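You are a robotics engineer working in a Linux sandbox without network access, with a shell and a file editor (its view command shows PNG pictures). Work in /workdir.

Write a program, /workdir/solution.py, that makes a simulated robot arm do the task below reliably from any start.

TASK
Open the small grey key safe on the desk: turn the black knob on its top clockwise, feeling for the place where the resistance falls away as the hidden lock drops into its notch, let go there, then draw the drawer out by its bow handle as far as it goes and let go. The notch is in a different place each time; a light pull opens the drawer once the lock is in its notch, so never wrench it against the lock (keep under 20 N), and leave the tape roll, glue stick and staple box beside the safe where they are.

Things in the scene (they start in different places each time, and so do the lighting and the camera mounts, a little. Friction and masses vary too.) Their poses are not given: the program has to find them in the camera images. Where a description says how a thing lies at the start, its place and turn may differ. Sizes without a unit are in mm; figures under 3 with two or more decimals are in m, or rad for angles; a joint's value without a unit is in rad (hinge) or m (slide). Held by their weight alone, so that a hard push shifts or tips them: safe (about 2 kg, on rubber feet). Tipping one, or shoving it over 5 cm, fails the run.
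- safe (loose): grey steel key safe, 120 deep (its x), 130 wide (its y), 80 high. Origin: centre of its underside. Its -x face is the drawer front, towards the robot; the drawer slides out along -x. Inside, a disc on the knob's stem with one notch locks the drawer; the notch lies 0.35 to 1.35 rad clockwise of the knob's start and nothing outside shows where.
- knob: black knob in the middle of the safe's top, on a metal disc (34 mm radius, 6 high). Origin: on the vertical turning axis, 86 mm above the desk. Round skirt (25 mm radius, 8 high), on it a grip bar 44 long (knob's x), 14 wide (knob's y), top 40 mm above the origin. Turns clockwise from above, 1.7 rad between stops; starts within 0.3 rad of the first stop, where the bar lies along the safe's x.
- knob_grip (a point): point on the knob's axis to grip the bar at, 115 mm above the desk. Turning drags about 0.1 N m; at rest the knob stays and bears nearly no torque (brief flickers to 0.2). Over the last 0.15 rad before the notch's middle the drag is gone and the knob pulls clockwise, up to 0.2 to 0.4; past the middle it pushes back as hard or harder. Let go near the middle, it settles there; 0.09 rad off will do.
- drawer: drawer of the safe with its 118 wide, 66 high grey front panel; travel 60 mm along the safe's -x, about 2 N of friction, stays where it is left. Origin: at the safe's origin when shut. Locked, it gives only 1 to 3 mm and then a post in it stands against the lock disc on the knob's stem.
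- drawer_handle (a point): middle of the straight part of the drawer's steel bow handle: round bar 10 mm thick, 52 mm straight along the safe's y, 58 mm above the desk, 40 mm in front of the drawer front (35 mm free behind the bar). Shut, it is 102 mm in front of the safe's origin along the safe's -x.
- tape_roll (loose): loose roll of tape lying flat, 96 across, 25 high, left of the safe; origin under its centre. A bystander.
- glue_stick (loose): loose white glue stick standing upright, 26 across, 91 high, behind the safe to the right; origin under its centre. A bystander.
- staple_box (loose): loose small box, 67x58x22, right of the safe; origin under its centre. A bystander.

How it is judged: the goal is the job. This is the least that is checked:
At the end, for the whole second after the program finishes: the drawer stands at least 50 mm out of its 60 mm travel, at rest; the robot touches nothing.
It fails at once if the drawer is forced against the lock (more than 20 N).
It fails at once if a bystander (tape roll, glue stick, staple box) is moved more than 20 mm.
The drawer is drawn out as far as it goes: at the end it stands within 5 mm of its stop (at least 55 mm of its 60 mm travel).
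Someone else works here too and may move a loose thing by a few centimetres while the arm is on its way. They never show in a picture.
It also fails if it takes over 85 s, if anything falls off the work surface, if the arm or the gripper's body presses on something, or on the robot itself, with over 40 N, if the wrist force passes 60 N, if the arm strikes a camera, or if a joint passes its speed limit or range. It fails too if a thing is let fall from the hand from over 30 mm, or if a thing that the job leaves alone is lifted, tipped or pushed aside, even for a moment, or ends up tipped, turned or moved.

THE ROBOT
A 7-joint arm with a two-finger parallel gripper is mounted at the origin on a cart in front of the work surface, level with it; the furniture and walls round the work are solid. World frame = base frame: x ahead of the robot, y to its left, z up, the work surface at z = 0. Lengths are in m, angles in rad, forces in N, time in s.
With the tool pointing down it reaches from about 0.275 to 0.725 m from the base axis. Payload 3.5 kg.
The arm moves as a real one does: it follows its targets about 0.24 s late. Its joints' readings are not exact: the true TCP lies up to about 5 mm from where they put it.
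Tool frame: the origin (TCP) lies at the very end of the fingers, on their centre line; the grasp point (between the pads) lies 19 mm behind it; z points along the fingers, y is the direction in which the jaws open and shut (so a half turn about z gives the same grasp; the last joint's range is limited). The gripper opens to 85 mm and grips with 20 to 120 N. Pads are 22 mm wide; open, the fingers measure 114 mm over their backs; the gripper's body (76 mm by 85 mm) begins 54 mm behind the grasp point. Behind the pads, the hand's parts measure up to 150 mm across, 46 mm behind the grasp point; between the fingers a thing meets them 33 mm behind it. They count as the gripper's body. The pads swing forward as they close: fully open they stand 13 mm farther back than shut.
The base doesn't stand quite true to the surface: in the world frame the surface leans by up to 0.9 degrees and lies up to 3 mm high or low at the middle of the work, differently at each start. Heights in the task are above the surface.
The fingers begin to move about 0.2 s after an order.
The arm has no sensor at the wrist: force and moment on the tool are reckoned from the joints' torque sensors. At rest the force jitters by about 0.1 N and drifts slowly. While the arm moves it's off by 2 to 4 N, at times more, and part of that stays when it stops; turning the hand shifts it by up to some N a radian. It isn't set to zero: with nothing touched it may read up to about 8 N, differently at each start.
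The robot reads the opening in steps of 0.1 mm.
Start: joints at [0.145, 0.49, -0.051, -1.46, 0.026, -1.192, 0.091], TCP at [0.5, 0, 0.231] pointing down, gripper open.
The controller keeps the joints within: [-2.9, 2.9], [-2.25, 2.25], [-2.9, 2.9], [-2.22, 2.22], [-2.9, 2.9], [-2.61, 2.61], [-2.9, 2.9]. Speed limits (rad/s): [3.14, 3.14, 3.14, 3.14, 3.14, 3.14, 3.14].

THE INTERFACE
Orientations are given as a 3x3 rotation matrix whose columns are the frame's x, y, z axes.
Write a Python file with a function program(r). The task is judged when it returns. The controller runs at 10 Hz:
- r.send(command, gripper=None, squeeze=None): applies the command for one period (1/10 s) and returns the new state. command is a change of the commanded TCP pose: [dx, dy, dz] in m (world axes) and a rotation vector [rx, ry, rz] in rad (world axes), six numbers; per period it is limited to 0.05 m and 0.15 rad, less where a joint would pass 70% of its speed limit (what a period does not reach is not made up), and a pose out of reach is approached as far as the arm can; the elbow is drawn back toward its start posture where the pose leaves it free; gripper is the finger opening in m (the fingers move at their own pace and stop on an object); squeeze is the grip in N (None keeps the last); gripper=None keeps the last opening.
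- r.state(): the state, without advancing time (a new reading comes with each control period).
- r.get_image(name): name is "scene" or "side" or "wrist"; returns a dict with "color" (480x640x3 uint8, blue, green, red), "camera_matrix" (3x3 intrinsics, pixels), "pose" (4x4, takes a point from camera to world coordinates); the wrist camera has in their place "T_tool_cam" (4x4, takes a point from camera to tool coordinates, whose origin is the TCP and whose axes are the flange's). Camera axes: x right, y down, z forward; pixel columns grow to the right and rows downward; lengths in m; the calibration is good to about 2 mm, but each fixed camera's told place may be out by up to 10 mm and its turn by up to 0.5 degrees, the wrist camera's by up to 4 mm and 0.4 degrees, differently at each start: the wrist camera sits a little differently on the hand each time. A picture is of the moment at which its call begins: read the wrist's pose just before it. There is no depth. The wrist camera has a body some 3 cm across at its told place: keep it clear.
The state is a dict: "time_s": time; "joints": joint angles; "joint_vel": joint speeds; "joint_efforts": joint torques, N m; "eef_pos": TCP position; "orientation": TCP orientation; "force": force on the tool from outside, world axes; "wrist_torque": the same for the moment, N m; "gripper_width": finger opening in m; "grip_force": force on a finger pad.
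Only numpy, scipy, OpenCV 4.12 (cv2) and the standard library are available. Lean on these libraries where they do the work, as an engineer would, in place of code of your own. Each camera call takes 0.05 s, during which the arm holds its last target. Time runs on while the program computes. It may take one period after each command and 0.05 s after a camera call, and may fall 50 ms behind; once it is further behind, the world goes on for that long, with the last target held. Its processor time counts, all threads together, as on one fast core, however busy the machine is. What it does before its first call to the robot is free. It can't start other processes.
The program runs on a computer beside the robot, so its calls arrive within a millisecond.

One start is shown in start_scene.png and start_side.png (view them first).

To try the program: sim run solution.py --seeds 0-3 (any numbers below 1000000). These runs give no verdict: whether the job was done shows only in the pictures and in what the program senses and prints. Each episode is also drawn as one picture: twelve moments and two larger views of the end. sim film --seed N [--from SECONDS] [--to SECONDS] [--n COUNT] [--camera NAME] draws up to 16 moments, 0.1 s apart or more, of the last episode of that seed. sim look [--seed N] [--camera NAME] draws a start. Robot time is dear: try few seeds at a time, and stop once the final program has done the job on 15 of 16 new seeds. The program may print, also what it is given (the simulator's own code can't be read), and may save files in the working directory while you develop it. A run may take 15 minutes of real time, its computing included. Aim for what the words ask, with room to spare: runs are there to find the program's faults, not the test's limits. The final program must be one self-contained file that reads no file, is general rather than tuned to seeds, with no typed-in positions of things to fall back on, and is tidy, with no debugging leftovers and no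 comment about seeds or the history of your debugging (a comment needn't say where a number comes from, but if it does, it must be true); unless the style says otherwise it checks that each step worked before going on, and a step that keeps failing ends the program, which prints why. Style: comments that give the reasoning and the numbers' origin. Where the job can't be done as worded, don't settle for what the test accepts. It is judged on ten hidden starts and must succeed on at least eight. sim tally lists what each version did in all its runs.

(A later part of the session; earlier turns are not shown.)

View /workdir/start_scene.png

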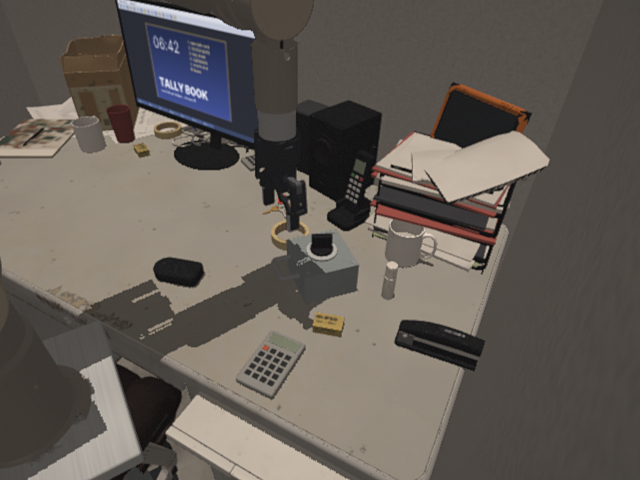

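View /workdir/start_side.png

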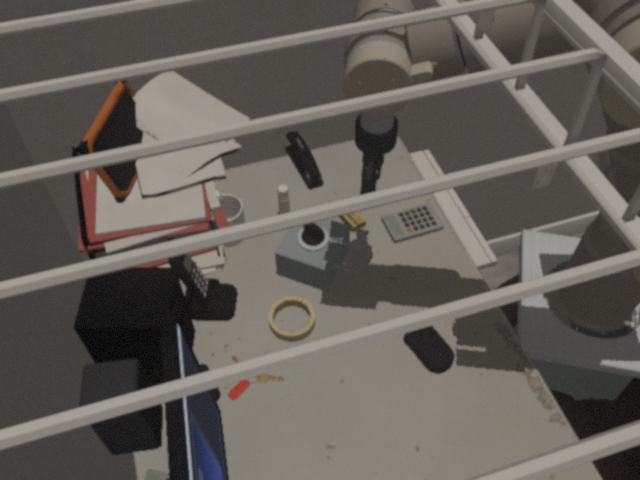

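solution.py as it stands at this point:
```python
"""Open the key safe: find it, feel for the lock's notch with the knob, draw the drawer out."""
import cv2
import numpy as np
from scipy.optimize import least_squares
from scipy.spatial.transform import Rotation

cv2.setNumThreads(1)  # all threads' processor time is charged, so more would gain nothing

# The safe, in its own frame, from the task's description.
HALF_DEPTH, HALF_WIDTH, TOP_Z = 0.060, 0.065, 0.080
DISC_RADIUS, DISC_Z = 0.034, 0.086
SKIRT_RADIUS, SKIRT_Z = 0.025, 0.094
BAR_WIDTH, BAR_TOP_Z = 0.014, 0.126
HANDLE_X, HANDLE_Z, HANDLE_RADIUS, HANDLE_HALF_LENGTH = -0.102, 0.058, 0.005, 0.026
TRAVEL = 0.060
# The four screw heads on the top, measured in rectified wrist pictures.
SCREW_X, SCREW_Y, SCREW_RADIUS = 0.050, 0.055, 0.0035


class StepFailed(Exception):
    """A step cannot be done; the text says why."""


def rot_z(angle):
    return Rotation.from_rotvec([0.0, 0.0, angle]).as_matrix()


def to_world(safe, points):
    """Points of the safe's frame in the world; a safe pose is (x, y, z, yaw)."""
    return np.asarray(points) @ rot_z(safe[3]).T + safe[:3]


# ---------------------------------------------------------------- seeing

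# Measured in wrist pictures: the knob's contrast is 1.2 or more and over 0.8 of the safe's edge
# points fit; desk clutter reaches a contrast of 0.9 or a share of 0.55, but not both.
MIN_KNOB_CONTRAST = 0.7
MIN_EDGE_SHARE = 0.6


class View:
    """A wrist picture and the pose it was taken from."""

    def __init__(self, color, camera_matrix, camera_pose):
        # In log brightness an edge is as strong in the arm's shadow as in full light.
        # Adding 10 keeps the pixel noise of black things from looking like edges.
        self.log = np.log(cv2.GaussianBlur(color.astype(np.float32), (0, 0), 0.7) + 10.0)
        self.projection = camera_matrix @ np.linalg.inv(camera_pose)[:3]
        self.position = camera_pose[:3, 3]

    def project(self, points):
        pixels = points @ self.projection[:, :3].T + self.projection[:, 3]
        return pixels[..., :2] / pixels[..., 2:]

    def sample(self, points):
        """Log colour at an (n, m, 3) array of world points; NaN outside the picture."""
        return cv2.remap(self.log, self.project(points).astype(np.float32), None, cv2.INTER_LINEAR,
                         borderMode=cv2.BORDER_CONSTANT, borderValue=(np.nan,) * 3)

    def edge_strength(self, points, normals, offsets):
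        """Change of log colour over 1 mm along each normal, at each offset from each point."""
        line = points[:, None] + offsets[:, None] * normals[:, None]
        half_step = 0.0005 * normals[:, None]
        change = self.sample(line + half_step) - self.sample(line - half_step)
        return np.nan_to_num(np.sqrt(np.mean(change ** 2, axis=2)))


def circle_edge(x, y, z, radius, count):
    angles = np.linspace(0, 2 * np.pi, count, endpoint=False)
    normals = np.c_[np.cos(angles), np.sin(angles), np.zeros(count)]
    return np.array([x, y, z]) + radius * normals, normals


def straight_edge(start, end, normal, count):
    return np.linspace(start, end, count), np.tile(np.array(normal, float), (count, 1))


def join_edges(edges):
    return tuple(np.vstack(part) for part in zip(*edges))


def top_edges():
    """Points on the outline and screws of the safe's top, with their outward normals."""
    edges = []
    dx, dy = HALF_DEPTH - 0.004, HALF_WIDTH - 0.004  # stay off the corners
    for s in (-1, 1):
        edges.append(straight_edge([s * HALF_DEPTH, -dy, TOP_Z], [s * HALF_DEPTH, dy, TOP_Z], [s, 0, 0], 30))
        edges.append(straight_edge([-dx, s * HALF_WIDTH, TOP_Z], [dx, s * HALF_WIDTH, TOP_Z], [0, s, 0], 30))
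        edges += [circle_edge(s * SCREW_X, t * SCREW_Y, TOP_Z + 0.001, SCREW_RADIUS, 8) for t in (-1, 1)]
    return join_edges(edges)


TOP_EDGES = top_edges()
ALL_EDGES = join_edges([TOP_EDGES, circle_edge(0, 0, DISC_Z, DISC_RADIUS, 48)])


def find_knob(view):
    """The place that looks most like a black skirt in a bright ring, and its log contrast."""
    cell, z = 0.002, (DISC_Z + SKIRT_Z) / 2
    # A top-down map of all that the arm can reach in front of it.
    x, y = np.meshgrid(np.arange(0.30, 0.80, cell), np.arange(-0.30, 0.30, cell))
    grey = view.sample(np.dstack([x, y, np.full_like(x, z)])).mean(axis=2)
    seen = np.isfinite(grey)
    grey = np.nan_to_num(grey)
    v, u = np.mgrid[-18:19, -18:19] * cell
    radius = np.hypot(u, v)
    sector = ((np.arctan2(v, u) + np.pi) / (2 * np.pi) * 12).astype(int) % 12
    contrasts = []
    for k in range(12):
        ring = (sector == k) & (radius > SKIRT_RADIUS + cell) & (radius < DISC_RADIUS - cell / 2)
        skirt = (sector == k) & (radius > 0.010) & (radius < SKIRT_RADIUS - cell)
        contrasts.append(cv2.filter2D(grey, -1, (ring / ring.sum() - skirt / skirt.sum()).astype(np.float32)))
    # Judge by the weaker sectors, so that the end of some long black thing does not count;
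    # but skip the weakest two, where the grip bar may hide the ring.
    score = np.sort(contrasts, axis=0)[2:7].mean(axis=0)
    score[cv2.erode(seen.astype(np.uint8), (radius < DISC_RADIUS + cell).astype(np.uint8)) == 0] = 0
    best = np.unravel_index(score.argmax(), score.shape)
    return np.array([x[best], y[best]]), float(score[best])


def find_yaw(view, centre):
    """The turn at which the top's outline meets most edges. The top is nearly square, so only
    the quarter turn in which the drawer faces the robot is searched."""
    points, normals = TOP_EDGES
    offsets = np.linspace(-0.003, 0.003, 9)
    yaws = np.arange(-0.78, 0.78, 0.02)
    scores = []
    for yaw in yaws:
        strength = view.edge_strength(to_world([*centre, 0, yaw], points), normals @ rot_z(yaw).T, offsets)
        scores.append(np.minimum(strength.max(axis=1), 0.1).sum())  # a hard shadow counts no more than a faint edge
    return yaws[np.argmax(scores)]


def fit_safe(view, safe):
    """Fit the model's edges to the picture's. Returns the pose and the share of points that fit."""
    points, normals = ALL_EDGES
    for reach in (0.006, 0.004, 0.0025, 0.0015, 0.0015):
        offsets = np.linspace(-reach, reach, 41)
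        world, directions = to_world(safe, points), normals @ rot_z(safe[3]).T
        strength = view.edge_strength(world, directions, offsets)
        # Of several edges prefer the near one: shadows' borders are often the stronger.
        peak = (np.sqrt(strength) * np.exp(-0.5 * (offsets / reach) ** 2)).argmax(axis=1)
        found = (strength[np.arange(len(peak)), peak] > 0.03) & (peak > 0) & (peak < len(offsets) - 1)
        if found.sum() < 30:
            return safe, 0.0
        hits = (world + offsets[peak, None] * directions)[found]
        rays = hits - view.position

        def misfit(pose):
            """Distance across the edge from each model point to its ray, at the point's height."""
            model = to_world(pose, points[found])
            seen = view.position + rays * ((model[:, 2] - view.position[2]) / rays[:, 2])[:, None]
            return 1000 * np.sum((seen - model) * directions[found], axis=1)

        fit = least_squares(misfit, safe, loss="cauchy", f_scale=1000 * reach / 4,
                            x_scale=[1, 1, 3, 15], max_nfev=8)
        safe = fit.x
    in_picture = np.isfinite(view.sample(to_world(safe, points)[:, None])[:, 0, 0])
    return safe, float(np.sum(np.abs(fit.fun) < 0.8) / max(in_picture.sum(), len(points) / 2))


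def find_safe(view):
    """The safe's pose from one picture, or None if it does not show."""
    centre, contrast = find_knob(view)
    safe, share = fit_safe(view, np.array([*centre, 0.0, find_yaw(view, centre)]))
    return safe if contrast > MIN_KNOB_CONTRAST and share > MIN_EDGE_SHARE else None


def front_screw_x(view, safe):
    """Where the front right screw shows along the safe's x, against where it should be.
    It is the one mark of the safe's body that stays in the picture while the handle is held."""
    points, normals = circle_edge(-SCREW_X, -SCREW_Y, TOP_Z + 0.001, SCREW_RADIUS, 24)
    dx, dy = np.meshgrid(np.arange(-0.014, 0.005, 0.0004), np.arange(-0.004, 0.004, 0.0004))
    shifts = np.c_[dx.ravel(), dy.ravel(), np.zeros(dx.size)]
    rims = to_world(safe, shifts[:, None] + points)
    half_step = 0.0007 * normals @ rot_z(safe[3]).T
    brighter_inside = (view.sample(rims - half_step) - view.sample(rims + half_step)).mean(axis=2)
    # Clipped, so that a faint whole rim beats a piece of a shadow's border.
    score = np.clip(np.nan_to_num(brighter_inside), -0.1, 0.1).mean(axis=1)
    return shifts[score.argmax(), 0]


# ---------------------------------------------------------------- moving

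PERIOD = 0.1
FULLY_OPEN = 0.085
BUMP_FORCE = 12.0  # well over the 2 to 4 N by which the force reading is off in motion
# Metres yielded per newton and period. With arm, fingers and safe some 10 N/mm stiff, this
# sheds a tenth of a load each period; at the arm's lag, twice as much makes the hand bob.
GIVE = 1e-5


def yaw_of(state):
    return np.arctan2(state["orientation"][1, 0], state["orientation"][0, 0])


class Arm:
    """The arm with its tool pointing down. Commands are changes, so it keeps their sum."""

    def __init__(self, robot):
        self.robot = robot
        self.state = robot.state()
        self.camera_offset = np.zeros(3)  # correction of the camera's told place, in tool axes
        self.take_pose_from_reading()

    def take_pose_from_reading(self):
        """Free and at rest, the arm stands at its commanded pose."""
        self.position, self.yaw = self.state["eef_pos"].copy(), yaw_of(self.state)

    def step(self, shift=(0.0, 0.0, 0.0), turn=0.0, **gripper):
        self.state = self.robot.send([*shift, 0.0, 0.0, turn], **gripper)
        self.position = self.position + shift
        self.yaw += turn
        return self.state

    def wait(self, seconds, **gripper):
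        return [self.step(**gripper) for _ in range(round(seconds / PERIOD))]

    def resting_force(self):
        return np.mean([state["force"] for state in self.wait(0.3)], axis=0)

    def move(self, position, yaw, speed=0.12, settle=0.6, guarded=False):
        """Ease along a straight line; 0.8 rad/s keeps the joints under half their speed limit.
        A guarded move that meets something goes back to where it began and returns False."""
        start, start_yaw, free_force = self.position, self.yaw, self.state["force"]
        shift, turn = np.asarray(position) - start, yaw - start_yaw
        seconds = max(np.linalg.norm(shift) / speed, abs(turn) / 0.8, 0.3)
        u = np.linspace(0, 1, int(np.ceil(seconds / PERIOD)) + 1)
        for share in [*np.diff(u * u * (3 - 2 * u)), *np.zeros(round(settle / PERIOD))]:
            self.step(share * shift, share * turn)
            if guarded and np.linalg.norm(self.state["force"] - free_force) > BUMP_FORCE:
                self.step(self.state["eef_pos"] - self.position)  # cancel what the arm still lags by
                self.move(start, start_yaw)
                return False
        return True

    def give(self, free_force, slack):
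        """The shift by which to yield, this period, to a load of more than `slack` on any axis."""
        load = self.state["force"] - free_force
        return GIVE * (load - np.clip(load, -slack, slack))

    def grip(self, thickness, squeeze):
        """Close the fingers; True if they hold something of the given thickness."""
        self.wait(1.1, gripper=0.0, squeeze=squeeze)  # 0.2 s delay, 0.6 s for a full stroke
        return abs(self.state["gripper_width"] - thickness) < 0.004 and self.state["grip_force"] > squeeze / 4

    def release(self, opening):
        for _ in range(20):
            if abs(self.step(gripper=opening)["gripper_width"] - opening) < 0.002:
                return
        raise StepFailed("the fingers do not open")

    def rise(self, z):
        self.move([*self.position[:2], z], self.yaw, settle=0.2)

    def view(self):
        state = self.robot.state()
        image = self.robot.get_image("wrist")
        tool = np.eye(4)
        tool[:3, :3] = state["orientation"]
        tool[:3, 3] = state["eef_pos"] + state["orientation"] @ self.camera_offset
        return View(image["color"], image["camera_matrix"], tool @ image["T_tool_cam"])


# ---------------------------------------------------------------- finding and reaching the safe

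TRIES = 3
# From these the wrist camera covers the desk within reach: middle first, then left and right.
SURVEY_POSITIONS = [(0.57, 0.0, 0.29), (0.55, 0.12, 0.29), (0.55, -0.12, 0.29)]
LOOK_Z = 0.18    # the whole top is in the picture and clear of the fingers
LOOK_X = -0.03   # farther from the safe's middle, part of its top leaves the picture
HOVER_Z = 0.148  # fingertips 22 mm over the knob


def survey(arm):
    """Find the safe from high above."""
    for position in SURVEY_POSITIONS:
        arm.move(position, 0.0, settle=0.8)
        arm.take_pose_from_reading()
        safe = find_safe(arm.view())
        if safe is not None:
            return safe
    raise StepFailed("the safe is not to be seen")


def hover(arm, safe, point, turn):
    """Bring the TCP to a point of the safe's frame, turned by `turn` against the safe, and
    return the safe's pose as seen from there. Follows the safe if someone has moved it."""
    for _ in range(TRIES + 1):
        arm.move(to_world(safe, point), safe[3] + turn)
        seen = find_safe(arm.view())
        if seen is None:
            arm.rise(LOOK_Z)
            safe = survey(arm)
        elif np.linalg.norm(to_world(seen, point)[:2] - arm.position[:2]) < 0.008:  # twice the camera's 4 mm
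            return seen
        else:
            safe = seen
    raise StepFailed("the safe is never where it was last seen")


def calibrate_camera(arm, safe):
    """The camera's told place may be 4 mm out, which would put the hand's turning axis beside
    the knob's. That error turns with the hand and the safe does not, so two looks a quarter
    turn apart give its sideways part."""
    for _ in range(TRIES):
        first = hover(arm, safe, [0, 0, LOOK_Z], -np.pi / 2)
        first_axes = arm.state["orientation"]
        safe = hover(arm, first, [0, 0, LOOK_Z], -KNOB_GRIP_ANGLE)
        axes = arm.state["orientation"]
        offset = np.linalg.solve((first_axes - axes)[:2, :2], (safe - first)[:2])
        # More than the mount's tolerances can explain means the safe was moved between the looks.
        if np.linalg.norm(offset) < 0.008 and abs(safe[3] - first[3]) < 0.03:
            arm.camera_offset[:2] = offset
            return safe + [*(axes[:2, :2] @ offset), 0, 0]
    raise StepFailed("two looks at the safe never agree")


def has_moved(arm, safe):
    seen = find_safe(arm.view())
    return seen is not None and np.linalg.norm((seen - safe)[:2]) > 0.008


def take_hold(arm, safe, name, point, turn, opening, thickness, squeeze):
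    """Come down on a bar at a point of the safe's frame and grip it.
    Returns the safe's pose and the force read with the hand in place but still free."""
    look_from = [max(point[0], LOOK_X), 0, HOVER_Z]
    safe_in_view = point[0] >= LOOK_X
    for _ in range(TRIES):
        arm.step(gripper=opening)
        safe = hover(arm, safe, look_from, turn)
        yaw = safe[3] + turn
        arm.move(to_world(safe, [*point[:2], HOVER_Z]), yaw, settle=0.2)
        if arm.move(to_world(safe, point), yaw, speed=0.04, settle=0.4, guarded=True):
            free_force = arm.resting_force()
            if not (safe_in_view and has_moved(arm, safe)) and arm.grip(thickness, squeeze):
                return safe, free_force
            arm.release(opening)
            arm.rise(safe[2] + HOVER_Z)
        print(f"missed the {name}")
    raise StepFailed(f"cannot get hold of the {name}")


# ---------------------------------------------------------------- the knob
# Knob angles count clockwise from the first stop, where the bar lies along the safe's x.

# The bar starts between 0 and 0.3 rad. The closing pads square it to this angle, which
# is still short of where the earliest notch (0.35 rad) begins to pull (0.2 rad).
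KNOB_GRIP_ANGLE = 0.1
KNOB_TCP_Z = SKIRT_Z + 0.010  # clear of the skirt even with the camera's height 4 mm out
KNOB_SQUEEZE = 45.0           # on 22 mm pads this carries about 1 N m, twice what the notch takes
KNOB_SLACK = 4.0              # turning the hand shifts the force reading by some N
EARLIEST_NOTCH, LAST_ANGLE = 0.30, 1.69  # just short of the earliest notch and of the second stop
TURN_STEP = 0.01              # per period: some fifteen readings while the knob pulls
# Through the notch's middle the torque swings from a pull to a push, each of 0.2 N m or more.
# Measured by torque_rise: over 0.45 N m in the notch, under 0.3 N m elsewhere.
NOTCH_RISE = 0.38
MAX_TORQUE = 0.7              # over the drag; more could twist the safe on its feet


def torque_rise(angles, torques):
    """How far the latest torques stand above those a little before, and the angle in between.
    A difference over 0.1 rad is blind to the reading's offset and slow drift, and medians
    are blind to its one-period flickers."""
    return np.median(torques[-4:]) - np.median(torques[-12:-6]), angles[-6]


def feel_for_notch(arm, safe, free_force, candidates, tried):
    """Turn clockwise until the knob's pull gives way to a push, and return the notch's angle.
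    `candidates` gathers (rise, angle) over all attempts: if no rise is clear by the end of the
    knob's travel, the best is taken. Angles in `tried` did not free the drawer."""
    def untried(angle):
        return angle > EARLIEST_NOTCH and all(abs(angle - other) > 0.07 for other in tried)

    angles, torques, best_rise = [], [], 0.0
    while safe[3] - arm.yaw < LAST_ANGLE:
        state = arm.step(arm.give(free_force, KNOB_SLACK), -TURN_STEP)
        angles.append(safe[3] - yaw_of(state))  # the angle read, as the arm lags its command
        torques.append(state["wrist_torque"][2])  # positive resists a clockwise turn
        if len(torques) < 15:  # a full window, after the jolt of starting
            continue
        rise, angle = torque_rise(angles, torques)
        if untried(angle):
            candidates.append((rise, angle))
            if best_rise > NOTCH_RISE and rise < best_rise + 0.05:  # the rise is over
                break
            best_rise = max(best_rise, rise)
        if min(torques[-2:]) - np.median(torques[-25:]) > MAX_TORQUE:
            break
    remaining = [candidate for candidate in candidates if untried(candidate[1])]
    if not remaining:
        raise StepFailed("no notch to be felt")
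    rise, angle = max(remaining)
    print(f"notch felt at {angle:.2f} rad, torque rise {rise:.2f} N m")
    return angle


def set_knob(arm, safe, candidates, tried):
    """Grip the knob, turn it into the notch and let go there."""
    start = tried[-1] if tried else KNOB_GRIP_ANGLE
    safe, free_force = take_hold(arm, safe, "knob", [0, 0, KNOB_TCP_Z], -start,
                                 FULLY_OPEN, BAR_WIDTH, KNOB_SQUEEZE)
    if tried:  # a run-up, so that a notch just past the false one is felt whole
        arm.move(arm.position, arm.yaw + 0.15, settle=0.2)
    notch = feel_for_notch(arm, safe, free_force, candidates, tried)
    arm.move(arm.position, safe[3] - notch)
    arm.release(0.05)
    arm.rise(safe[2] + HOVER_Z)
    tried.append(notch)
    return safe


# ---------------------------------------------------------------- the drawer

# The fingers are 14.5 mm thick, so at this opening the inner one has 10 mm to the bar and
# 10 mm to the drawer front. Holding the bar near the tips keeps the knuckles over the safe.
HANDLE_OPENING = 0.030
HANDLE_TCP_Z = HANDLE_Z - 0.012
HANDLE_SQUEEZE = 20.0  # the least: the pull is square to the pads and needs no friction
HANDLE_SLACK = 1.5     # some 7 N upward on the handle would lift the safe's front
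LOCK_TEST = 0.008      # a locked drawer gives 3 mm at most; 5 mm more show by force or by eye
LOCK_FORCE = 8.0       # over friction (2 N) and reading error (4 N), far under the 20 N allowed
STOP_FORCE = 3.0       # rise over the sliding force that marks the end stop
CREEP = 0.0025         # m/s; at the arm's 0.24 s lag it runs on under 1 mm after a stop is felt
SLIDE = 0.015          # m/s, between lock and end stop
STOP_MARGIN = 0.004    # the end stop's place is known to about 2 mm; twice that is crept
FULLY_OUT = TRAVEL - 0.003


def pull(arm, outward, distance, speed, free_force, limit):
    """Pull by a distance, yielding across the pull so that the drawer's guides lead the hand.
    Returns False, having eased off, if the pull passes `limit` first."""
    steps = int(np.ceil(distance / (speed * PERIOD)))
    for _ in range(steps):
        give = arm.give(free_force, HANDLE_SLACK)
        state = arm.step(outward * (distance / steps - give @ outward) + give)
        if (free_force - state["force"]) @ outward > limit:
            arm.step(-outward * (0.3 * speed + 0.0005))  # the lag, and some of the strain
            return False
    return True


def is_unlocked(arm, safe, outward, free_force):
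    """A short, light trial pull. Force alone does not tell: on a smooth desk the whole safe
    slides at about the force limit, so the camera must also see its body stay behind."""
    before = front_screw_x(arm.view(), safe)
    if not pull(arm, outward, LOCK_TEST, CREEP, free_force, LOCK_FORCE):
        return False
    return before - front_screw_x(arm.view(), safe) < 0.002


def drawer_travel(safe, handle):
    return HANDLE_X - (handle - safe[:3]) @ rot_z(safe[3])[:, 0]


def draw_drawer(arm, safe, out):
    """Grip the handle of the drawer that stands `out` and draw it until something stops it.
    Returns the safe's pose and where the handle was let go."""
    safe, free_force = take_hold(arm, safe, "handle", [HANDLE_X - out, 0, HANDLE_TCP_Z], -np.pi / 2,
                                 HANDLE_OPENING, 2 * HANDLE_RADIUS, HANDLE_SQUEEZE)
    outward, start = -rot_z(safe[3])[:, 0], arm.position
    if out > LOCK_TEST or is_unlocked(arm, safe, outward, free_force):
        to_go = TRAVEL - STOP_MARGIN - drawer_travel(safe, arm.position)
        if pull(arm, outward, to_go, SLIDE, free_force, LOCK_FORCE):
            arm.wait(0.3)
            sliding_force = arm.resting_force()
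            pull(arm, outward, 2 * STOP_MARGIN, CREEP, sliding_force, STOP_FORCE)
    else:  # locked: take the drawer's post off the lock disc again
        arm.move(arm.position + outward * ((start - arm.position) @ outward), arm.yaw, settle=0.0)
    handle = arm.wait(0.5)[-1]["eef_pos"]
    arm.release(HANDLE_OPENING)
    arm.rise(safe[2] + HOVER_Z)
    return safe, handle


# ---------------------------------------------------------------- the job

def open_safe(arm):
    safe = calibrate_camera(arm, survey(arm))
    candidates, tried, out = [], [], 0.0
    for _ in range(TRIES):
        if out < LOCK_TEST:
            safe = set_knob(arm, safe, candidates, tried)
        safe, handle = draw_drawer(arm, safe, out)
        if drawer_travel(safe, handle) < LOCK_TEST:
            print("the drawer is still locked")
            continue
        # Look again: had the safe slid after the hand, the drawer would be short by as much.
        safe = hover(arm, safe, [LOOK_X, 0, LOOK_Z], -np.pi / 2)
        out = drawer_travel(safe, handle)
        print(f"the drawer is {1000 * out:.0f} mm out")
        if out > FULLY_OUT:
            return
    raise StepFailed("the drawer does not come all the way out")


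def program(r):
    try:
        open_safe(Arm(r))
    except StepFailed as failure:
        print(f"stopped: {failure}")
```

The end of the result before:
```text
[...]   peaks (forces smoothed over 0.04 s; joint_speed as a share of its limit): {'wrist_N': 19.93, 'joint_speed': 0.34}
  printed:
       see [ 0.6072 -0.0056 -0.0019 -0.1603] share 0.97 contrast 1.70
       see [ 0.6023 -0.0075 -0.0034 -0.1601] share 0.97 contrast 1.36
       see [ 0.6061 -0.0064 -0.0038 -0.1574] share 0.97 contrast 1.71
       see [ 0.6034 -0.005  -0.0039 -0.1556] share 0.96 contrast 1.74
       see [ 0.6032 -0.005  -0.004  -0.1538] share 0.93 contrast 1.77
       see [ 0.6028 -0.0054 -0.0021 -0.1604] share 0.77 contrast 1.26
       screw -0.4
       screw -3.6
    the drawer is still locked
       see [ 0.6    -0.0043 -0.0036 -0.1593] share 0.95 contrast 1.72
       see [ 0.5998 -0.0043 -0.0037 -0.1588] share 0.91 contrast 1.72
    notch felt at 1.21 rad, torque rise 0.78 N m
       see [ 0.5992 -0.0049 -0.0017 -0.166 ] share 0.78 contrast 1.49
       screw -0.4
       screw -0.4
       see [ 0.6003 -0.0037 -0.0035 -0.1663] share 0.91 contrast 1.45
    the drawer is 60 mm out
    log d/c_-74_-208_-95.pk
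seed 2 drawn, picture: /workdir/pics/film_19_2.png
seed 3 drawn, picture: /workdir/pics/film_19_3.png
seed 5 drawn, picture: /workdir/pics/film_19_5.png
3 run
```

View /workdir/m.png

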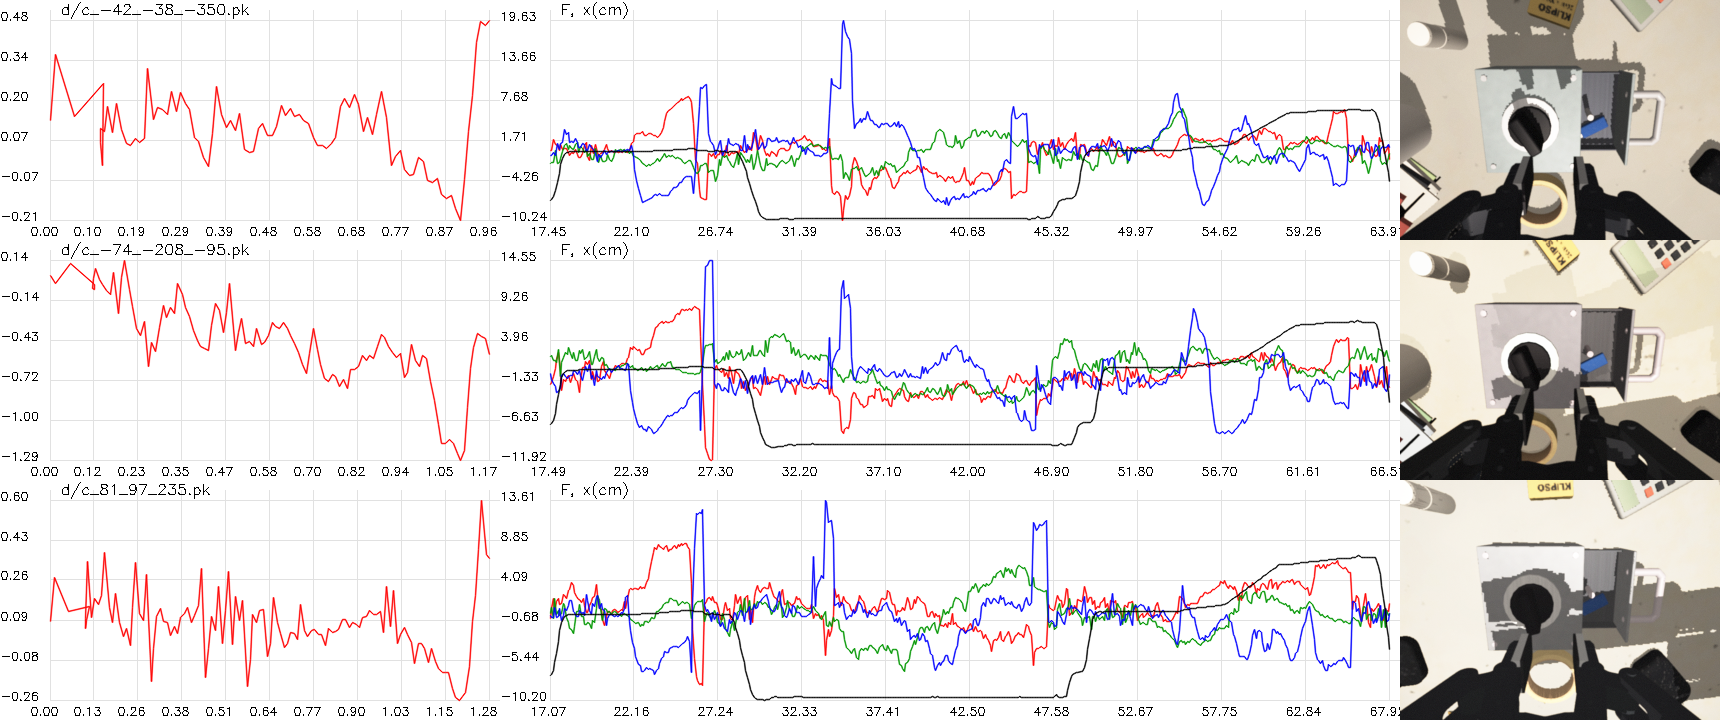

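```bash
cd /workdir; python3 - <<'E'
s=open('solution.py').read()
def rep(a,b):
    global s
    assert s.count(a)==1,a
    s=s.replace(a,b)
rep('''def set_knob(''','''def turn_knob(arm, turn, free_force):
    """Turn the held knob without feeling; slowly, as a quick reversal jolts the hand up and down."""
    steps = max(int(abs(turn) / (2 * TURN_STEP)), 1)
    for share in [*np.full(steps, 1 / steps), *np.zeros(4)]:  # and four periods for the arm's lag
        arm.step(arm.give(free_force, KNOB_SLACK), share * turn)


def set_knob(''')
rep("arm.move(arm.position, arm.yaw + 0.15, settle=0.2)","turn_knob(arm, 0.15, free_force)")
rep("arm.move(arm.position, safe[3] - notch)","turn_knob(arm, safe[3] - notch - arm.yaw, free_force)")
rep("outward, start = -rot_z(safe[3])[:, 0], arm.position","outward = -rot_z(safe[3])[:, 0]")
rep('''    else:  # locked: take the drawer's post off the lock disc again
        arm.move(arm.position + outward * ((start - arm.position) @ outward), arm.yaw, settle=0.0)
''','''    else:  # locked: push the drawer's post off the lock disc, so that the knob turns freely
        pull(arm, -outward, LOCK_PLAY, CREEP, free_force, STOP_FORCE)
''')
rep("LOCK_TEST = 0.008      # a locked drawer gives 3 mm at most; 5 mm more show by force or by eye","LOCK_PLAY = 0.003      # the most that a locked drawer gives\nLOCK_TEST = 0.008      # 5 mm more than that show by force or by eye")
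rep("if drawer_travel(safe, handle) < LOCK_TEST:\n            print(\"the drawer is still locked\")","if handle is None:\n            print(\"the drawer is still locked\")")
rep('''            pull(arm, outward, 2 * STOP_MARGIN, CREEP, sliding_force, STOP_FORCE)
''','''            pull(arm, outward, 2 * STOP_MARGIN, CREEP, sliding_force, STOP_FORCE)
        handle = arm.wait(0.5)[-1]["eef_pos"]
''')
rep('''STOP_FORCE)
    handle = arm.wait(0.5)[-1]["eef_pos"]
''','''STOP_FORCE)
        handle = None
''')
rep('''where the handle was let go."""''','''where the handle was let go, which is None if the lock held."""''')
rep("if out < LOCK_TEST:\n","if out <= LOCK_TEST:\n")
open('solution.py','w').write(s)
E
cat solution.py; sim run solution.py --seeds 100-103
```

```text
"""Open the key safe: find it, feel for the lock's notch with the knob, draw the drawer out."""
import cv2
import numpy as np
from scipy.optimize import least_squares
from scipy.spatial.transform import Rotation

cv2.setNumThreads(1)  # all threads' processor time is charged, so more would gain nothing

# The safe, in its own frame, from the task's description.
HALF_DEPTH, HALF_WIDTH, TOP_Z = 0.060, 0.065, 0.080
DISC_RADIUS, DISC_Z = 0.034, 0.086
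SKIRT_RADIUS, SKIRT_Z = 0.025, 0.094
BAR_WIDTH, BAR_TOP_Z = 0.014, 0.126
HANDLE_X, HANDLE_Z, HANDLE_RADIUS, HANDLE_HALF_LENGTH = -0.102, 0.058, 0.005, 0.026
TRAVEL = 0.060
# The four screw heads on the top, measured in rectified wrist pictures.
SCREW_X, SCREW_Y, SCREW_RADIUS = 0.050, 0.055, 0.0035


class StepFailed(Exception):
    """A step cannot be done; the text says why."""


def rot_z(angle):
    return Rotation.from_rotvec([0.0, 0.0, angle]).as_matrix()


def to_world(safe, points):
    """Points of the safe's frame in the world; a safe pose is (x, y, z, yaw)."""
    return np.asarray(points) @ rot_z(safe[3]).T + safe[:3]


# ---------------------------------------------------------------- seeing

# Measured in wrist pictures: the knob's contrast is 1.2 or more and over 0.8 of the safe's edge
# points fit; desk clutter reaches a contrast of 0.9 or a share of 0.55, but not both.
MIN_KNOB_CONTRAST = 0.7
MIN_EDGE_SHARE = 0.6


class View:
    """A wrist picture and the pose it was taken from."""

    def __init__(self, color, camera_matrix, camera_pose):
        # In log brightness an edge is as strong in the arm's shadow as in full light.
        # Adding 10 keeps the pixel noise of black things from looking like edges.
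        self.log = np.log(cv2.GaussianBlur(color.astype(np.float32), (0, 0), 0.7) + 10.0)
        self.projection = camera_matrix @ np.linalg.inv(camera_pose)[:3]
        self.position = camera_pose[:3, 3]

    def project(self, points):
        pixels = points @ self.projection[:, :3].T + self.projection[:, 3]
        return pixels[..., :2] / pixels[..., 2:]

    def sample(self, points):
        """Log colour at an (n, m, 3) array of world points; NaN outside the picture."""
        return cv2.remap(self.log, self.project(points).astype(np.float32), None, cv2.INTER_LINEAR,
                         borderMode=cv2.BORDER_CONSTANT, borderValue=(np.nan,) * 3)

    def edge_strength(self, points, normals, offsets):
        """Change of log colour over 1 mm along each normal, at each offset from each point."""
        line = points[:, None] + offsets[:, None] * normals[:, None]
        half_step = 0.0005 * normals[:, None]
        change = self.sample(line + half_step) - self.sample(line - half_step)
        return np.nan_to_num(np.sqrt(np.mean(change ** 2, axis=2)))


def circle_edge(x, y, z, radius, count):
    angles = np.linspace(0, 2 * np.pi, count, endpoint=False)
    normals = np.c_[np.cos(angles), np.sin(angles), np.zeros(count)]
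    return np.array([x, y, z]) + radius * normals, normals


def straight_edge(start, end, normal, count):
    return np.linspace(start, end, count), np.tile(np.array(normal, float), (count, 1))


def join_edges(edges):
    return tuple(np.vstack(part) for part in zip(*edges))


def top_edges():
    """Points on the outline and screws of the safe's top, with their outward normals."""
    edges = []
    dx, dy = HALF_DEPTH - 0.004, HALF_WIDTH - 0.004  # stay off the corners
    for s in (-1, 1):
        edges.append(straight_edge([s * HALF_DEPTH, -dy, TOP_Z], [s * HALF_DEPTH, dy, TOP_Z], [s, 0, 0], 30))
        edges.append(straight_edge([-dx, s * HALF_WIDTH, TOP_Z], [dx, s * HALF_WIDTH, TOP_Z], [0, s, 0], 30))
        edges += [circle_edge(s * SCREW_X, t * SCREW_Y, TOP_Z + 0.001, SCREW_RADIUS, 8) for t in (-1, 1)]
    return join_edges(edges)


TOP_EDGES = top_edges()
ALL_EDGES = join_edges([TOP_EDGES, circle_edge(0, 0, DISC_Z, DISC_RADIUS, 48)])


def find_knob(view):
    """The place that looks most like a black skirt in a bright ring, and its log contrast."""
    cell, z = 0.002, (DISC_Z + SKIRT_Z) / 2
    # A top-down map of all that the arm can reach in front of it.
    x, y = np.meshgrid(np.arange(0.30, 0.80, cell), np.arange(-0.30, 0.30, cell))
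    grey = view.sample(np.dstack([x, y, np.full_like(x, z)])).mean(axis=2)
    seen = np.isfinite(grey)
    grey = np.nan_to_num(grey)
    v, u = np.mgrid[-18:19, -18:19] * cell
    radius = np.hypot(u, v)
    sector = ((np.arctan2(v, u) + np.pi) / (2 * np.pi) * 12).astype(int) % 12
    contrasts = []
    for k in range(12):
        ring = (sector == k) & (radius > SKIRT_RADIUS + cell) & (radius < DISC_RADIUS - cell / 2)
        skirt = (sector == k) & (radius > 0.010) & (radius < SKIRT_RADIUS - cell)
        contrasts.append(cv2.filter2D(grey, -1, (ring / ring.sum() - skirt / skirt.sum()).astype(np.float32)))
    # Judge by the weaker sectors, so that the end of some long black thing does not count;
    # but skip the weakest two, where the grip bar may hide the ring.
    score = np.sort(contrasts, axis=0)[2:7].mean(axis=0)
    score[cv2.erode(seen.astype(np.uint8), (radius < DISC_RADIUS + cell).astype(np.uint8)) == 0] = 0
    best = np.unravel_index(score.argmax(), score.shape)
    return np.array([x[best], y[best]]), float(score[best])


def find_yaw(view, centre):
    """The turn at which the top's outline meets most edges. The top is nearly square, so only
    the quarter turn in which the drawer faces the robot is searched."""
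    points, normals = TOP_EDGES
    offsets = np.linspace(-0.003, 0.003, 9)
    yaws = np.arange(-0.78, 0.78, 0.02)
    scores = []
    for yaw in yaws:
        strength = view.edge_strength(to_world([*centre, 0, yaw], points), normals @ rot_z(yaw).T, offsets)
        scores.append(np.minimum(strength.max(axis=1), 0.1).sum())  # a hard shadow counts no more than a faint edge
    return yaws[np.argmax(scores)]


def fit_safe(view, safe):
    """Fit the model's edges to the picture's. Returns the pose and the share of points that fit."""
    points, normals = ALL_EDGES
    for reach in (0.006, 0.004, 0.0025, 0.0015, 0.0015):
        offsets = np.linspace(-reach, reach, 41)
        world, directions = to_world(safe, points), normals @ rot_z(safe[3]).T
        strength = view.edge_strength(world, directions, offsets)
        # Of several edges prefer the near one: shadows' borders are often the stronger.
        peak = (np.sqrt(strength) * np.exp(-0.5 * (offsets / reach) ** 2)).argmax(axis=1)
        found = (strength[np.arange(len(peak)), peak] > 0.03) & (peak > 0) & (peak < len(offsets) - 1)
        if found.sum() < 30:
            return safe, 0.0
        hits = (world + offsets[peak, None] * directions)[found]
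        rays = hits - view.position

        def misfit(pose):
            """Distance across the edge from each model point to its ray, at the point's height."""
            model = to_world(pose, points[found])
            seen = view.position + rays * ((model[:, 2] - view.position[2]) / rays[:, 2])[:, None]
            return 1000 * np.sum((seen - model) * directions[found], axis=1)

        fit = least_squares(misfit, safe, loss="cauchy", f_scale=1000 * reach / 4,
                            x_scale=[1, 1, 3, 15], max_nfev=8)
        safe = fit.x
    in_picture = np.isfinite(view.sample(to_world(safe, points)[:, None])[:, 0, 0])
    return safe, float(np.sum(np.abs(fit.fun) < 0.8) / max(in_picture.sum(), len(points) / 2))


def find_safe(view):
    """The safe's pose from one picture, or None if it does not show."""
    centre, contrast = find_knob(view)
    safe, share = fit_safe(view, np.array([*centre, 0.0, find_yaw(view, centre)]))
    return safe if contrast > MIN_KNOB_CONTRAST and share > MIN_EDGE_SHARE else None


def front_screw_x(view, safe):
    """Where the front right screw shows along the safe's x, against where it should be.
    It is the one mark of the safe's body that stays in the picture while the handle is held."""
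    points, normals = circle_edge(-SCREW_X, -SCREW_Y, TOP_Z + 0.001, SCREW_RADIUS, 24)
    dx, dy = np.meshgrid(np.arange(-0.014, 0.005, 0.0004), np.arange(-0.004, 0.004, 0.0004))
    shifts = np.c_[dx.ravel(), dy.ravel(), np.zeros(dx.size)]
    rims = to_world(safe, shifts[:, None] + points)
    half_step = 0.0007 * normals @ rot_z(safe[3]).T
    brighter_inside = (view.sample(rims - half_step) - view.sample(rims + half_step)).mean(axis=2)
    # Clipped, so that a faint whole rim beats a piece of a shadow's border.
    score = np.clip(np.nan_to_num(brighter_inside), -0.1, 0.1).mean(axis=1)
    return shifts[score.argmax(), 0]


# ---------------------------------------------------------------- moving

PERIOD = 0.1
FULLY_OPEN = 0.085
BUMP_FORCE = 12.0  # well over the 2 to 4 N by which the force reading is off in motion
# Metres yielded per newton and period. With arm, fingers and safe some 10 N/mm stiff, this
# sheds a tenth of a load each period; at the arm's lag, twice as much makes the hand bob.
GIVE = 1e-5


def yaw_of(state):
    return np.arctan2(state["orientation"][1, 0], state["orientation"][0, 0])


class Arm:
    """The arm with its tool pointing down. Commands are changes, so it keeps their sum."""

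    def __init__(self, robot):
        self.robot = robot
        self.state = robot.state()
        self.camera_offset = np.zeros(3)  # correction of the camera's told place, in tool axes
        self.take_pose_from_reading()

    def take_pose_from_reading(self):
        """Free and at rest, the arm stands at its commanded pose."""
        self.position, self.yaw = self.state["eef_pos"].copy(), yaw_of(self.state)

    def step(self, shift=(0.0, 0.0, 0.0), turn=0.0, **gripper):
        self.state = self.robot.send([*shift, 0.0, 0.0, turn], **gripper)
        self.position = self.position + shift
        self.yaw += turn
        return self.state

    def wait(self, seconds, **gripper):
        return [self.step(**gripper) for _ in range(round(seconds / PERIOD))]

    def resting_force(self):
        return np.mean([state["force"] for state in self.wait(0.3)], axis=0)

    def move(self, position, yaw, speed=0.12, settle=0.6, guarded=False):
        """Ease along a straight line; 0.8 rad/s keeps the joints under half their speed limit.
        A guarded move that meets something goes back to where it began and returns False."""
        start, start_yaw, free_force = self.position, self.yaw, self.state["force"]
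        shift, turn = np.asarray(position) - start, yaw - start_yaw
        seconds = max(np.linalg.norm(shift) / speed, abs(turn) / 0.8, 0.3)
        u = np.linspace(0, 1, int(np.ceil(seconds / PERIOD)) + 1)
        for share in [*np.diff(u * u * (3 - 2 * u)), *np.zeros(round(settle / PERIOD))]:
            self.step(share * shift, share * turn)
            if guarded and np.linalg.norm(self.state["force"] - free_force) > BUMP_FORCE:
                self.step(self.state["eef_pos"] - self.position)  # cancel what the arm still lags by
                self.move(start, start_yaw)
                return False
        return True

    def give(self, free_force, slack):
        """The shift by which to yield, this period, to a load of more than `slack` on any axis."""
        load = self.state["force"] - free_force
        return GIVE * (load - np.clip(load, -slack, slack))

    def grip(self, thickness, squeeze):
        """Close the fingers; True if they hold something of the given thickness."""
        self.wait(1.1, gripper=0.0, squeeze=squeeze)  # 0.2 s delay, 0.6 s for a full stroke
        return abs(self.state["gripper_width"] - thickness) < 0.004 and self.state["grip_force"] > squeeze / 4

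    def release(self, opening):
        for _ in range(20):
            if abs(self.step(gripper=opening)["gripper_width"] - opening) < 0.002:
                return
        raise StepFailed("the fingers do not open")

    def rise(self, z):
        self.move([*self.position[:2], z], self.yaw, settle=0.2)

    def view(self):
        state = self.robot.state()
        image = self.robot.get_image("wrist")
        tool = np.eye(4)
        tool[:3, :3] = state["orientation"]
        tool[:3, 3] = state["eef_pos"] + state["orientation"] @ self.camera_offset
        return View(image["color"], image["camera_matrix"], tool @ image["T_tool_cam"])


# ---------------------------------------------------------------- finding and reaching the safe

TRIES = 3
# From these the wrist camera covers the desk within reach: middle first, then left and right.
SURVEY_POSITIONS = [(0.57, 0.0, 0.29), (0.55, 0.12, 0.29), (0.55, -0.12, 0.29)]
LOOK_Z = 0.18    # the whole top is in the picture and clear of the fingers
LOOK_X = -0.03   # farther from the safe's middle, part of its top leaves the picture
HOVER_Z = 0.148  # fingertips 22 mm over the knob


def survey(arm):
    """Find the safe from high above."""
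    for position in SURVEY_POSITIONS:
        arm.move(position, 0.0, settle=0.8)
        arm.take_pose_from_reading()
        safe = find_safe(arm.view())
        if safe is not None:
            return safe
    raise StepFailed("the safe is not to be seen")


def hover(arm, safe, point, turn):
    """Bring the TCP to a point of the safe's frame, turned by `turn` against the safe, and
    return the safe's pose as seen from there. Follows the safe if someone has moved it."""
    for _ in range(TRIES + 1):
        arm.move(to_world(safe, point), safe[3] + turn)
        seen = find_safe(arm.view())
        if seen is None:
            arm.rise(LOOK_Z)
            safe = survey(arm)
        elif np.linalg.norm(to_world(seen, point)[:2] - arm.position[:2]) < 0.008:  # twice the camera's 4 mm
            return seen
        else:
            safe = seen
    raise StepFailed("the safe is never where it was last seen")


def calibrate_camera(arm, safe):
    """The camera's told place may be 4 mm out, which would put the hand's turning axis beside
    the knob's. That error turns with the hand and the safe does not, so two looks a quarter
    turn apart give its sideways part."""
    for _ in range(TRIES):
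        first = hover(arm, safe, [0, 0, LOOK_Z], -np.pi / 2)
        first_axes = arm.state["orientation"]
        safe = hover(arm, first, [0, 0, LOOK_Z], -KNOB_GRIP_ANGLE)
        axes = arm.state["orientation"]
        offset = np.linalg.solve((first_axes - axes)[:2, :2], (safe - first)[:2])
        # More than the mount's tolerances can explain means the safe was moved between the looks.
        if np.linalg.norm(offset) < 0.008 and abs(safe[3] - first[3]) < 0.03:
            arm.camera_offset[:2] = offset
            return safe + [*(axes[:2, :2] @ offset), 0, 0]
    raise StepFailed("two looks at the safe never agree")


def has_moved(arm, safe):
    seen = find_safe(arm.view())
    return seen is not None and np.linalg.norm((seen - safe)[:2]) > 0.008


def take_hold(arm, safe, name, point, turn, opening, thickness, squeeze):
    """Come down on a bar at a point of the safe's frame and grip it.
    Returns the safe's pose and the force read with the hand in place but still free."""
    look_from = [max(point[0], LOOK_X), 0, HOVER_Z]
    safe_in_view = point[0] >= LOOK_X
    for _ in range(TRIES):
        arm.step(gripper=opening)
        safe = hover(arm, safe, look_from, turn)
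        yaw = safe[3] + turn
        arm.move(to_world(safe, [*point[:2], HOVER_Z]), yaw, settle=0.2)
        if arm.move(to_world(safe, point), yaw, speed=0.04, settle=0.4, guarded=True):
            free_force = arm.resting_force()
            if not (safe_in_view and has_moved(arm, safe)) and arm.grip(thickness, squeeze):
                return safe, free_force
            arm.release(opening)
            arm.rise(safe[2] + HOVER_Z)
        print(f"missed the {name}")
    raise StepFailed(f"cannot get hold of the {name}")


# ---------------------------------------------------------------- the knob
# Knob angles count clockwise from the first stop, where the bar lies along the safe's x.

# The bar starts between 0 and 0.3 rad. The closing pads square it to this angle, which
# is still short of where the earliest notch (0.35 rad) begins to pull (0.2 rad).
KNOB_GRIP_ANGLE = 0.1
KNOB_TCP_Z = SKIRT_Z + 0.010  # clear of the skirt even with the camera's height 4 mm out
KNOB_SQUEEZE = 45.0           # on 22 mm pads this carries about 1 N m, twice what the notch takes
KNOB_SLACK = 4.0              # turning the hand shifts the force reading by some N
EARLIEST_NOTCH, LAST_ANGLE = 0.30, 1.69  # just short of the earliest notch and of the second stop
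TURN_STEP = 0.01              # per period: some fifteen readings while the knob pulls
# Through the notch's middle the torque swings from a pull to a push, each of 0.2 N m or more.
# Measured by torque_rise: over 0.45 N m in the notch, under 0.3 N m elsewhere.
NOTCH_RISE = 0.38
MAX_TORQUE = 0.7              # over the drag; more could twist the safe on its feet


def torque_rise(angles, torques):
    """How far the latest torques stand above those a little before, and the angle in between.
    A difference over 0.1 rad is blind to the reading's offset and slow drift, and medians
    are blind to its one-period flickers."""
    return np.median(torques[-4:]) - np.median(torques[-12:-6]), angles[-6]


def feel_for_notch(arm, safe, free_force, candidates, tried):
    """Turn clockwise until the knob's pull gives way to a push, and return the notch's angle.
    `candidates` gathers (rise, angle) over all attempts: if no rise is clear by the end of the
    knob's travel, the best is taken. Angles in `tried` did not free the drawer."""
    def untried(angle):
        return angle > EARLIEST_NOTCH and all(abs(angle - other) > 0.07 for other in tried)

    angles, torques, best_rise = [], [], 0.0
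    while safe[3] - arm.yaw < LAST_ANGLE:
        state = arm.step(arm.give(free_force, KNOB_SLACK), -TURN_STEP)
        angles.append(safe[3] - yaw_of(state))  # the angle read, as the arm lags its command
        torques.append(state["wrist_torque"][2])  # positive resists a clockwise turn
        if len(torques) < 15:  # a full window, after the jolt of starting
            continue
        rise, angle = torque_rise(angles, torques)
        if untried(angle):
            candidates.append((rise, angle))
            if best_rise > NOTCH_RISE and rise < best_rise + 0.05:  # the rise is over
                break
            best_rise = max(best_rise, rise)
        if min(torques[-2:]) - np.median(torques[-25:]) > MAX_TORQUE:
            break
    remaining = [candidate for candidate in candidates if untried(candidate[1])]
    if not remaining:
        raise StepFailed("no notch to be felt")
    rise, angle = max(remaining)
    print(f"notch felt at {angle:.2f} rad, torque rise {rise:.2f} N m")
    return angle


def turn_knob(arm, turn, free_force):
    """Turn the held knob without feeling; slowly, as a quick reversal jolts the hand up and down."""
    steps = max(int(abs(turn) / (2 * TURN_STEP)), 1)
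    for share in [*np.full(steps, 1 / steps), *np.zeros(4)]:  # and four periods for the arm's lag
        arm.step(arm.give(free_force, KNOB_SLACK), share * turn)


def set_knob(arm, safe, candidates, tried):
    """Grip the knob, turn it into the notch and let go there."""
    start = tried[-1] if tried else KNOB_GRIP_ANGLE
    safe, free_force = take_hold(arm, safe, "knob", [0, 0, KNOB_TCP_Z], -start,
                                 FULLY_OPEN, BAR_WIDTH, KNOB_SQUEEZE)
    if tried:  # a run-up, so that a notch just past the false one is felt whole
        turn_knob(arm, 0.15, free_force)
    notch = feel_for_notch(arm, safe, free_force, candidates, tried)
    turn_knob(arm, safe[3] - notch - arm.yaw, free_force)
    arm.release(0.05)
    arm.rise(safe[2] + HOVER_Z)
    tried.append(notch)
    return safe


# ---------------------------------------------------------------- the drawer

# The fingers are 14.5 mm thick, so at this opening the inner one has 10 mm to the bar and
# 10 mm to the drawer front. Holding the bar near the tips keeps the knuckles over the safe.
HANDLE_OPENING = 0.030
HANDLE_TCP_Z = HANDLE_Z - 0.012
HANDLE_SQUEEZE = 20.0  # the least: the pull is square to the pads and needs no friction
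HANDLE_SLACK = 1.5     # some 7 N upward on the handle would lift the safe's front
LOCK_PLAY = 0.003      # the most that a locked drawer gives
LOCK_TEST = 0.008      # 5 mm more than that show by force or by eye
LOCK_FORCE = 8.0       # over friction (2 N) and reading error (4 N), far under the 20 N allowed
STOP_FORCE = 3.0       # rise over the sliding force that marks the end stop
CREEP = 0.0025         # m/s; at the arm's 0.24 s lag it runs on under 1 mm after a stop is felt
SLIDE = 0.015          # m/s, between lock and end stop
STOP_MARGIN = 0.004    # the end stop's place is known to about 2 mm; twice that is crept
FULLY_OUT = TRAVEL - 0.003


def pull(arm, outward, distance, speed, free_force, limit):
    """Pull by a distance, yielding across the pull so that the drawer's guides lead the hand.
    Returns False, having eased off, if the pull passes `limit` first."""
    steps = int(np.ceil(distance / (speed * PERIOD)))
    for _ in range(steps):
        give = arm.give(free_force, HANDLE_SLACK)
        state = arm.step(outward * (distance / steps - give @ outward) + give)
        if (free_force - state["force"]) @ outward > limit:
            arm.step(-outward * (0.3 * speed + 0.0005))  # the lag, and some of the strain
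            return False
    return True


def is_unlocked(arm, safe, outward, free_force):
    """A short, light trial pull. Force alone does not tell: on a smooth desk the whole safe
    slides at about the force limit, so the camera must also see its body stay behind."""
    before = front_screw_x(arm.view(), safe)
    if not pull(arm, outward, LOCK_TEST, CREEP, free_force, LOCK_FORCE):
        return False
    return before - front_screw_x(arm.view(), safe) < 0.002


def drawer_travel(safe, handle):
    return HANDLE_X - (handle - safe[:3]) @ rot_z(safe[3])[:, 0]


def draw_drawer(arm, safe, out):
    """Grip the handle of the drawer that stands `out` and draw it until something stops it.
    Returns the safe's pose and where the handle was let go, which is None if the lock held."""
    safe, free_force = take_hold(arm, safe, "handle", [HANDLE_X - out, 0, HANDLE_TCP_Z], -np.pi / 2,
                                 HANDLE_OPENING, 2 * HANDLE_RADIUS, HANDLE_SQUEEZE)
    outward = -rot_z(safe[3])[:, 0]
    if out > LOCK_TEST or is_unlocked(arm, safe, outward, free_force):
        to_go = TRAVEL - STOP_MARGIN - drawer_travel(safe, arm.position)
        if pull(arm, outward, to_go, SLIDE, free_force, LOCK_FORCE):
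            arm.wait(0.3)
            sliding_force = arm.resting_force()
            pull(arm, outward, 2 * STOP_MARGIN, CREEP, sliding_force, STOP_FORCE)
        handle = arm.wait(0.5)[-1]["eef_pos"]
    else:  # locked: push the drawer's post off the lock disc, so that the knob turns freely
        pull(arm, -outward, LOCK_PLAY, CREEP, free_force, STOP_FORCE)
        handle = None
    arm.release(HANDLE_OPENING)
    arm.rise(safe[2] + HOVER_Z)
    return safe, handle


# ---------------------------------------------------------------- the job

def open_safe(arm):
    safe = calibrate_camera(arm, survey(arm))
    candidates, tried, out = [], [], 0.0
    for _ in range(TRIES):
        if out <= LOCK_TEST:
            safe = set_knob(arm, safe, candidates, tried)
        safe, handle = draw_drawer(arm, safe, out)
        if handle is None:
            print("the drawer is still locked")
            continue
        # Look again: had the safe slid after the hand, the drawer would be short by as much.
        safe = hover(arm, safe, [LOOK_X, 0, LOOK_Z], -np.pi / 2)
        out = drawer_travel(safe, handle)
        print(f"the drawer is {1000 * out:.0f} mm out")
        if out > FULLY_OUT:
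            return
    raise StepFailed("the drawer does not come all the way out")


def program(r):
    try:
        open_safe(Arm(r))
    except StepFailed as failure:
        print(f"stopped: {failure}")
seed 100: ran (45.84 s, 0.39 s of it while the program computed)
  peaks (forces smoothed over 0.04 s; joint_speed as a share of its limit): {'wrist_N': 12.5, 'joint_speed': 0.39}
  printed:
    notch felt at 1.10 rad, torque rise 0.64 N m
    the drawer is 61 mm out
seed 101: ran (42.08 s, 0.33 s of it while the program computed)
  peaks (forces smoothed over 0.04 s; joint_speed as a share of its limit): {'wrist_N': 12.98, 'joint_speed': 0.38}
  printed:
    notch felt at 0.72 rad, torque rise 0.39 N m
    the drawer is 60 mm out
seed 102: ran (42.28 s, 0.23 s of it while the program computed)
  peaks (forces smoothed over 0.04 s; joint_speed as a share of its limit): {'wrist_N': 12.84, 'joint_speed': 0.4}
  printed:
    notch felt at 0.75 rad, torque rise 0.60 N m
    the drawer is 60 mm out
seed 103: ran (43.07 s, 0.42 s of it while the program computed)
  peaks (forces smoothed over 0.04 s; joint_speed as a share of its limit): {'wrist_N': 11.9, 'joint_speed': 0.36}
  printed:
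    notch felt at 0.78 rad, torque rise 0.61 N m
    the drawer is 60 mm out
seed 100 drawn, picture: /workdir/pics/film_23_100.png
seed 101 drawn, picture: /workdir/pics/film_23_101.png
seed 102 drawn, picture: /workdir/pics/film_23_102.png
seed 103 drawn, picture: /workdir/pics/film_23_103.png
4 run
```

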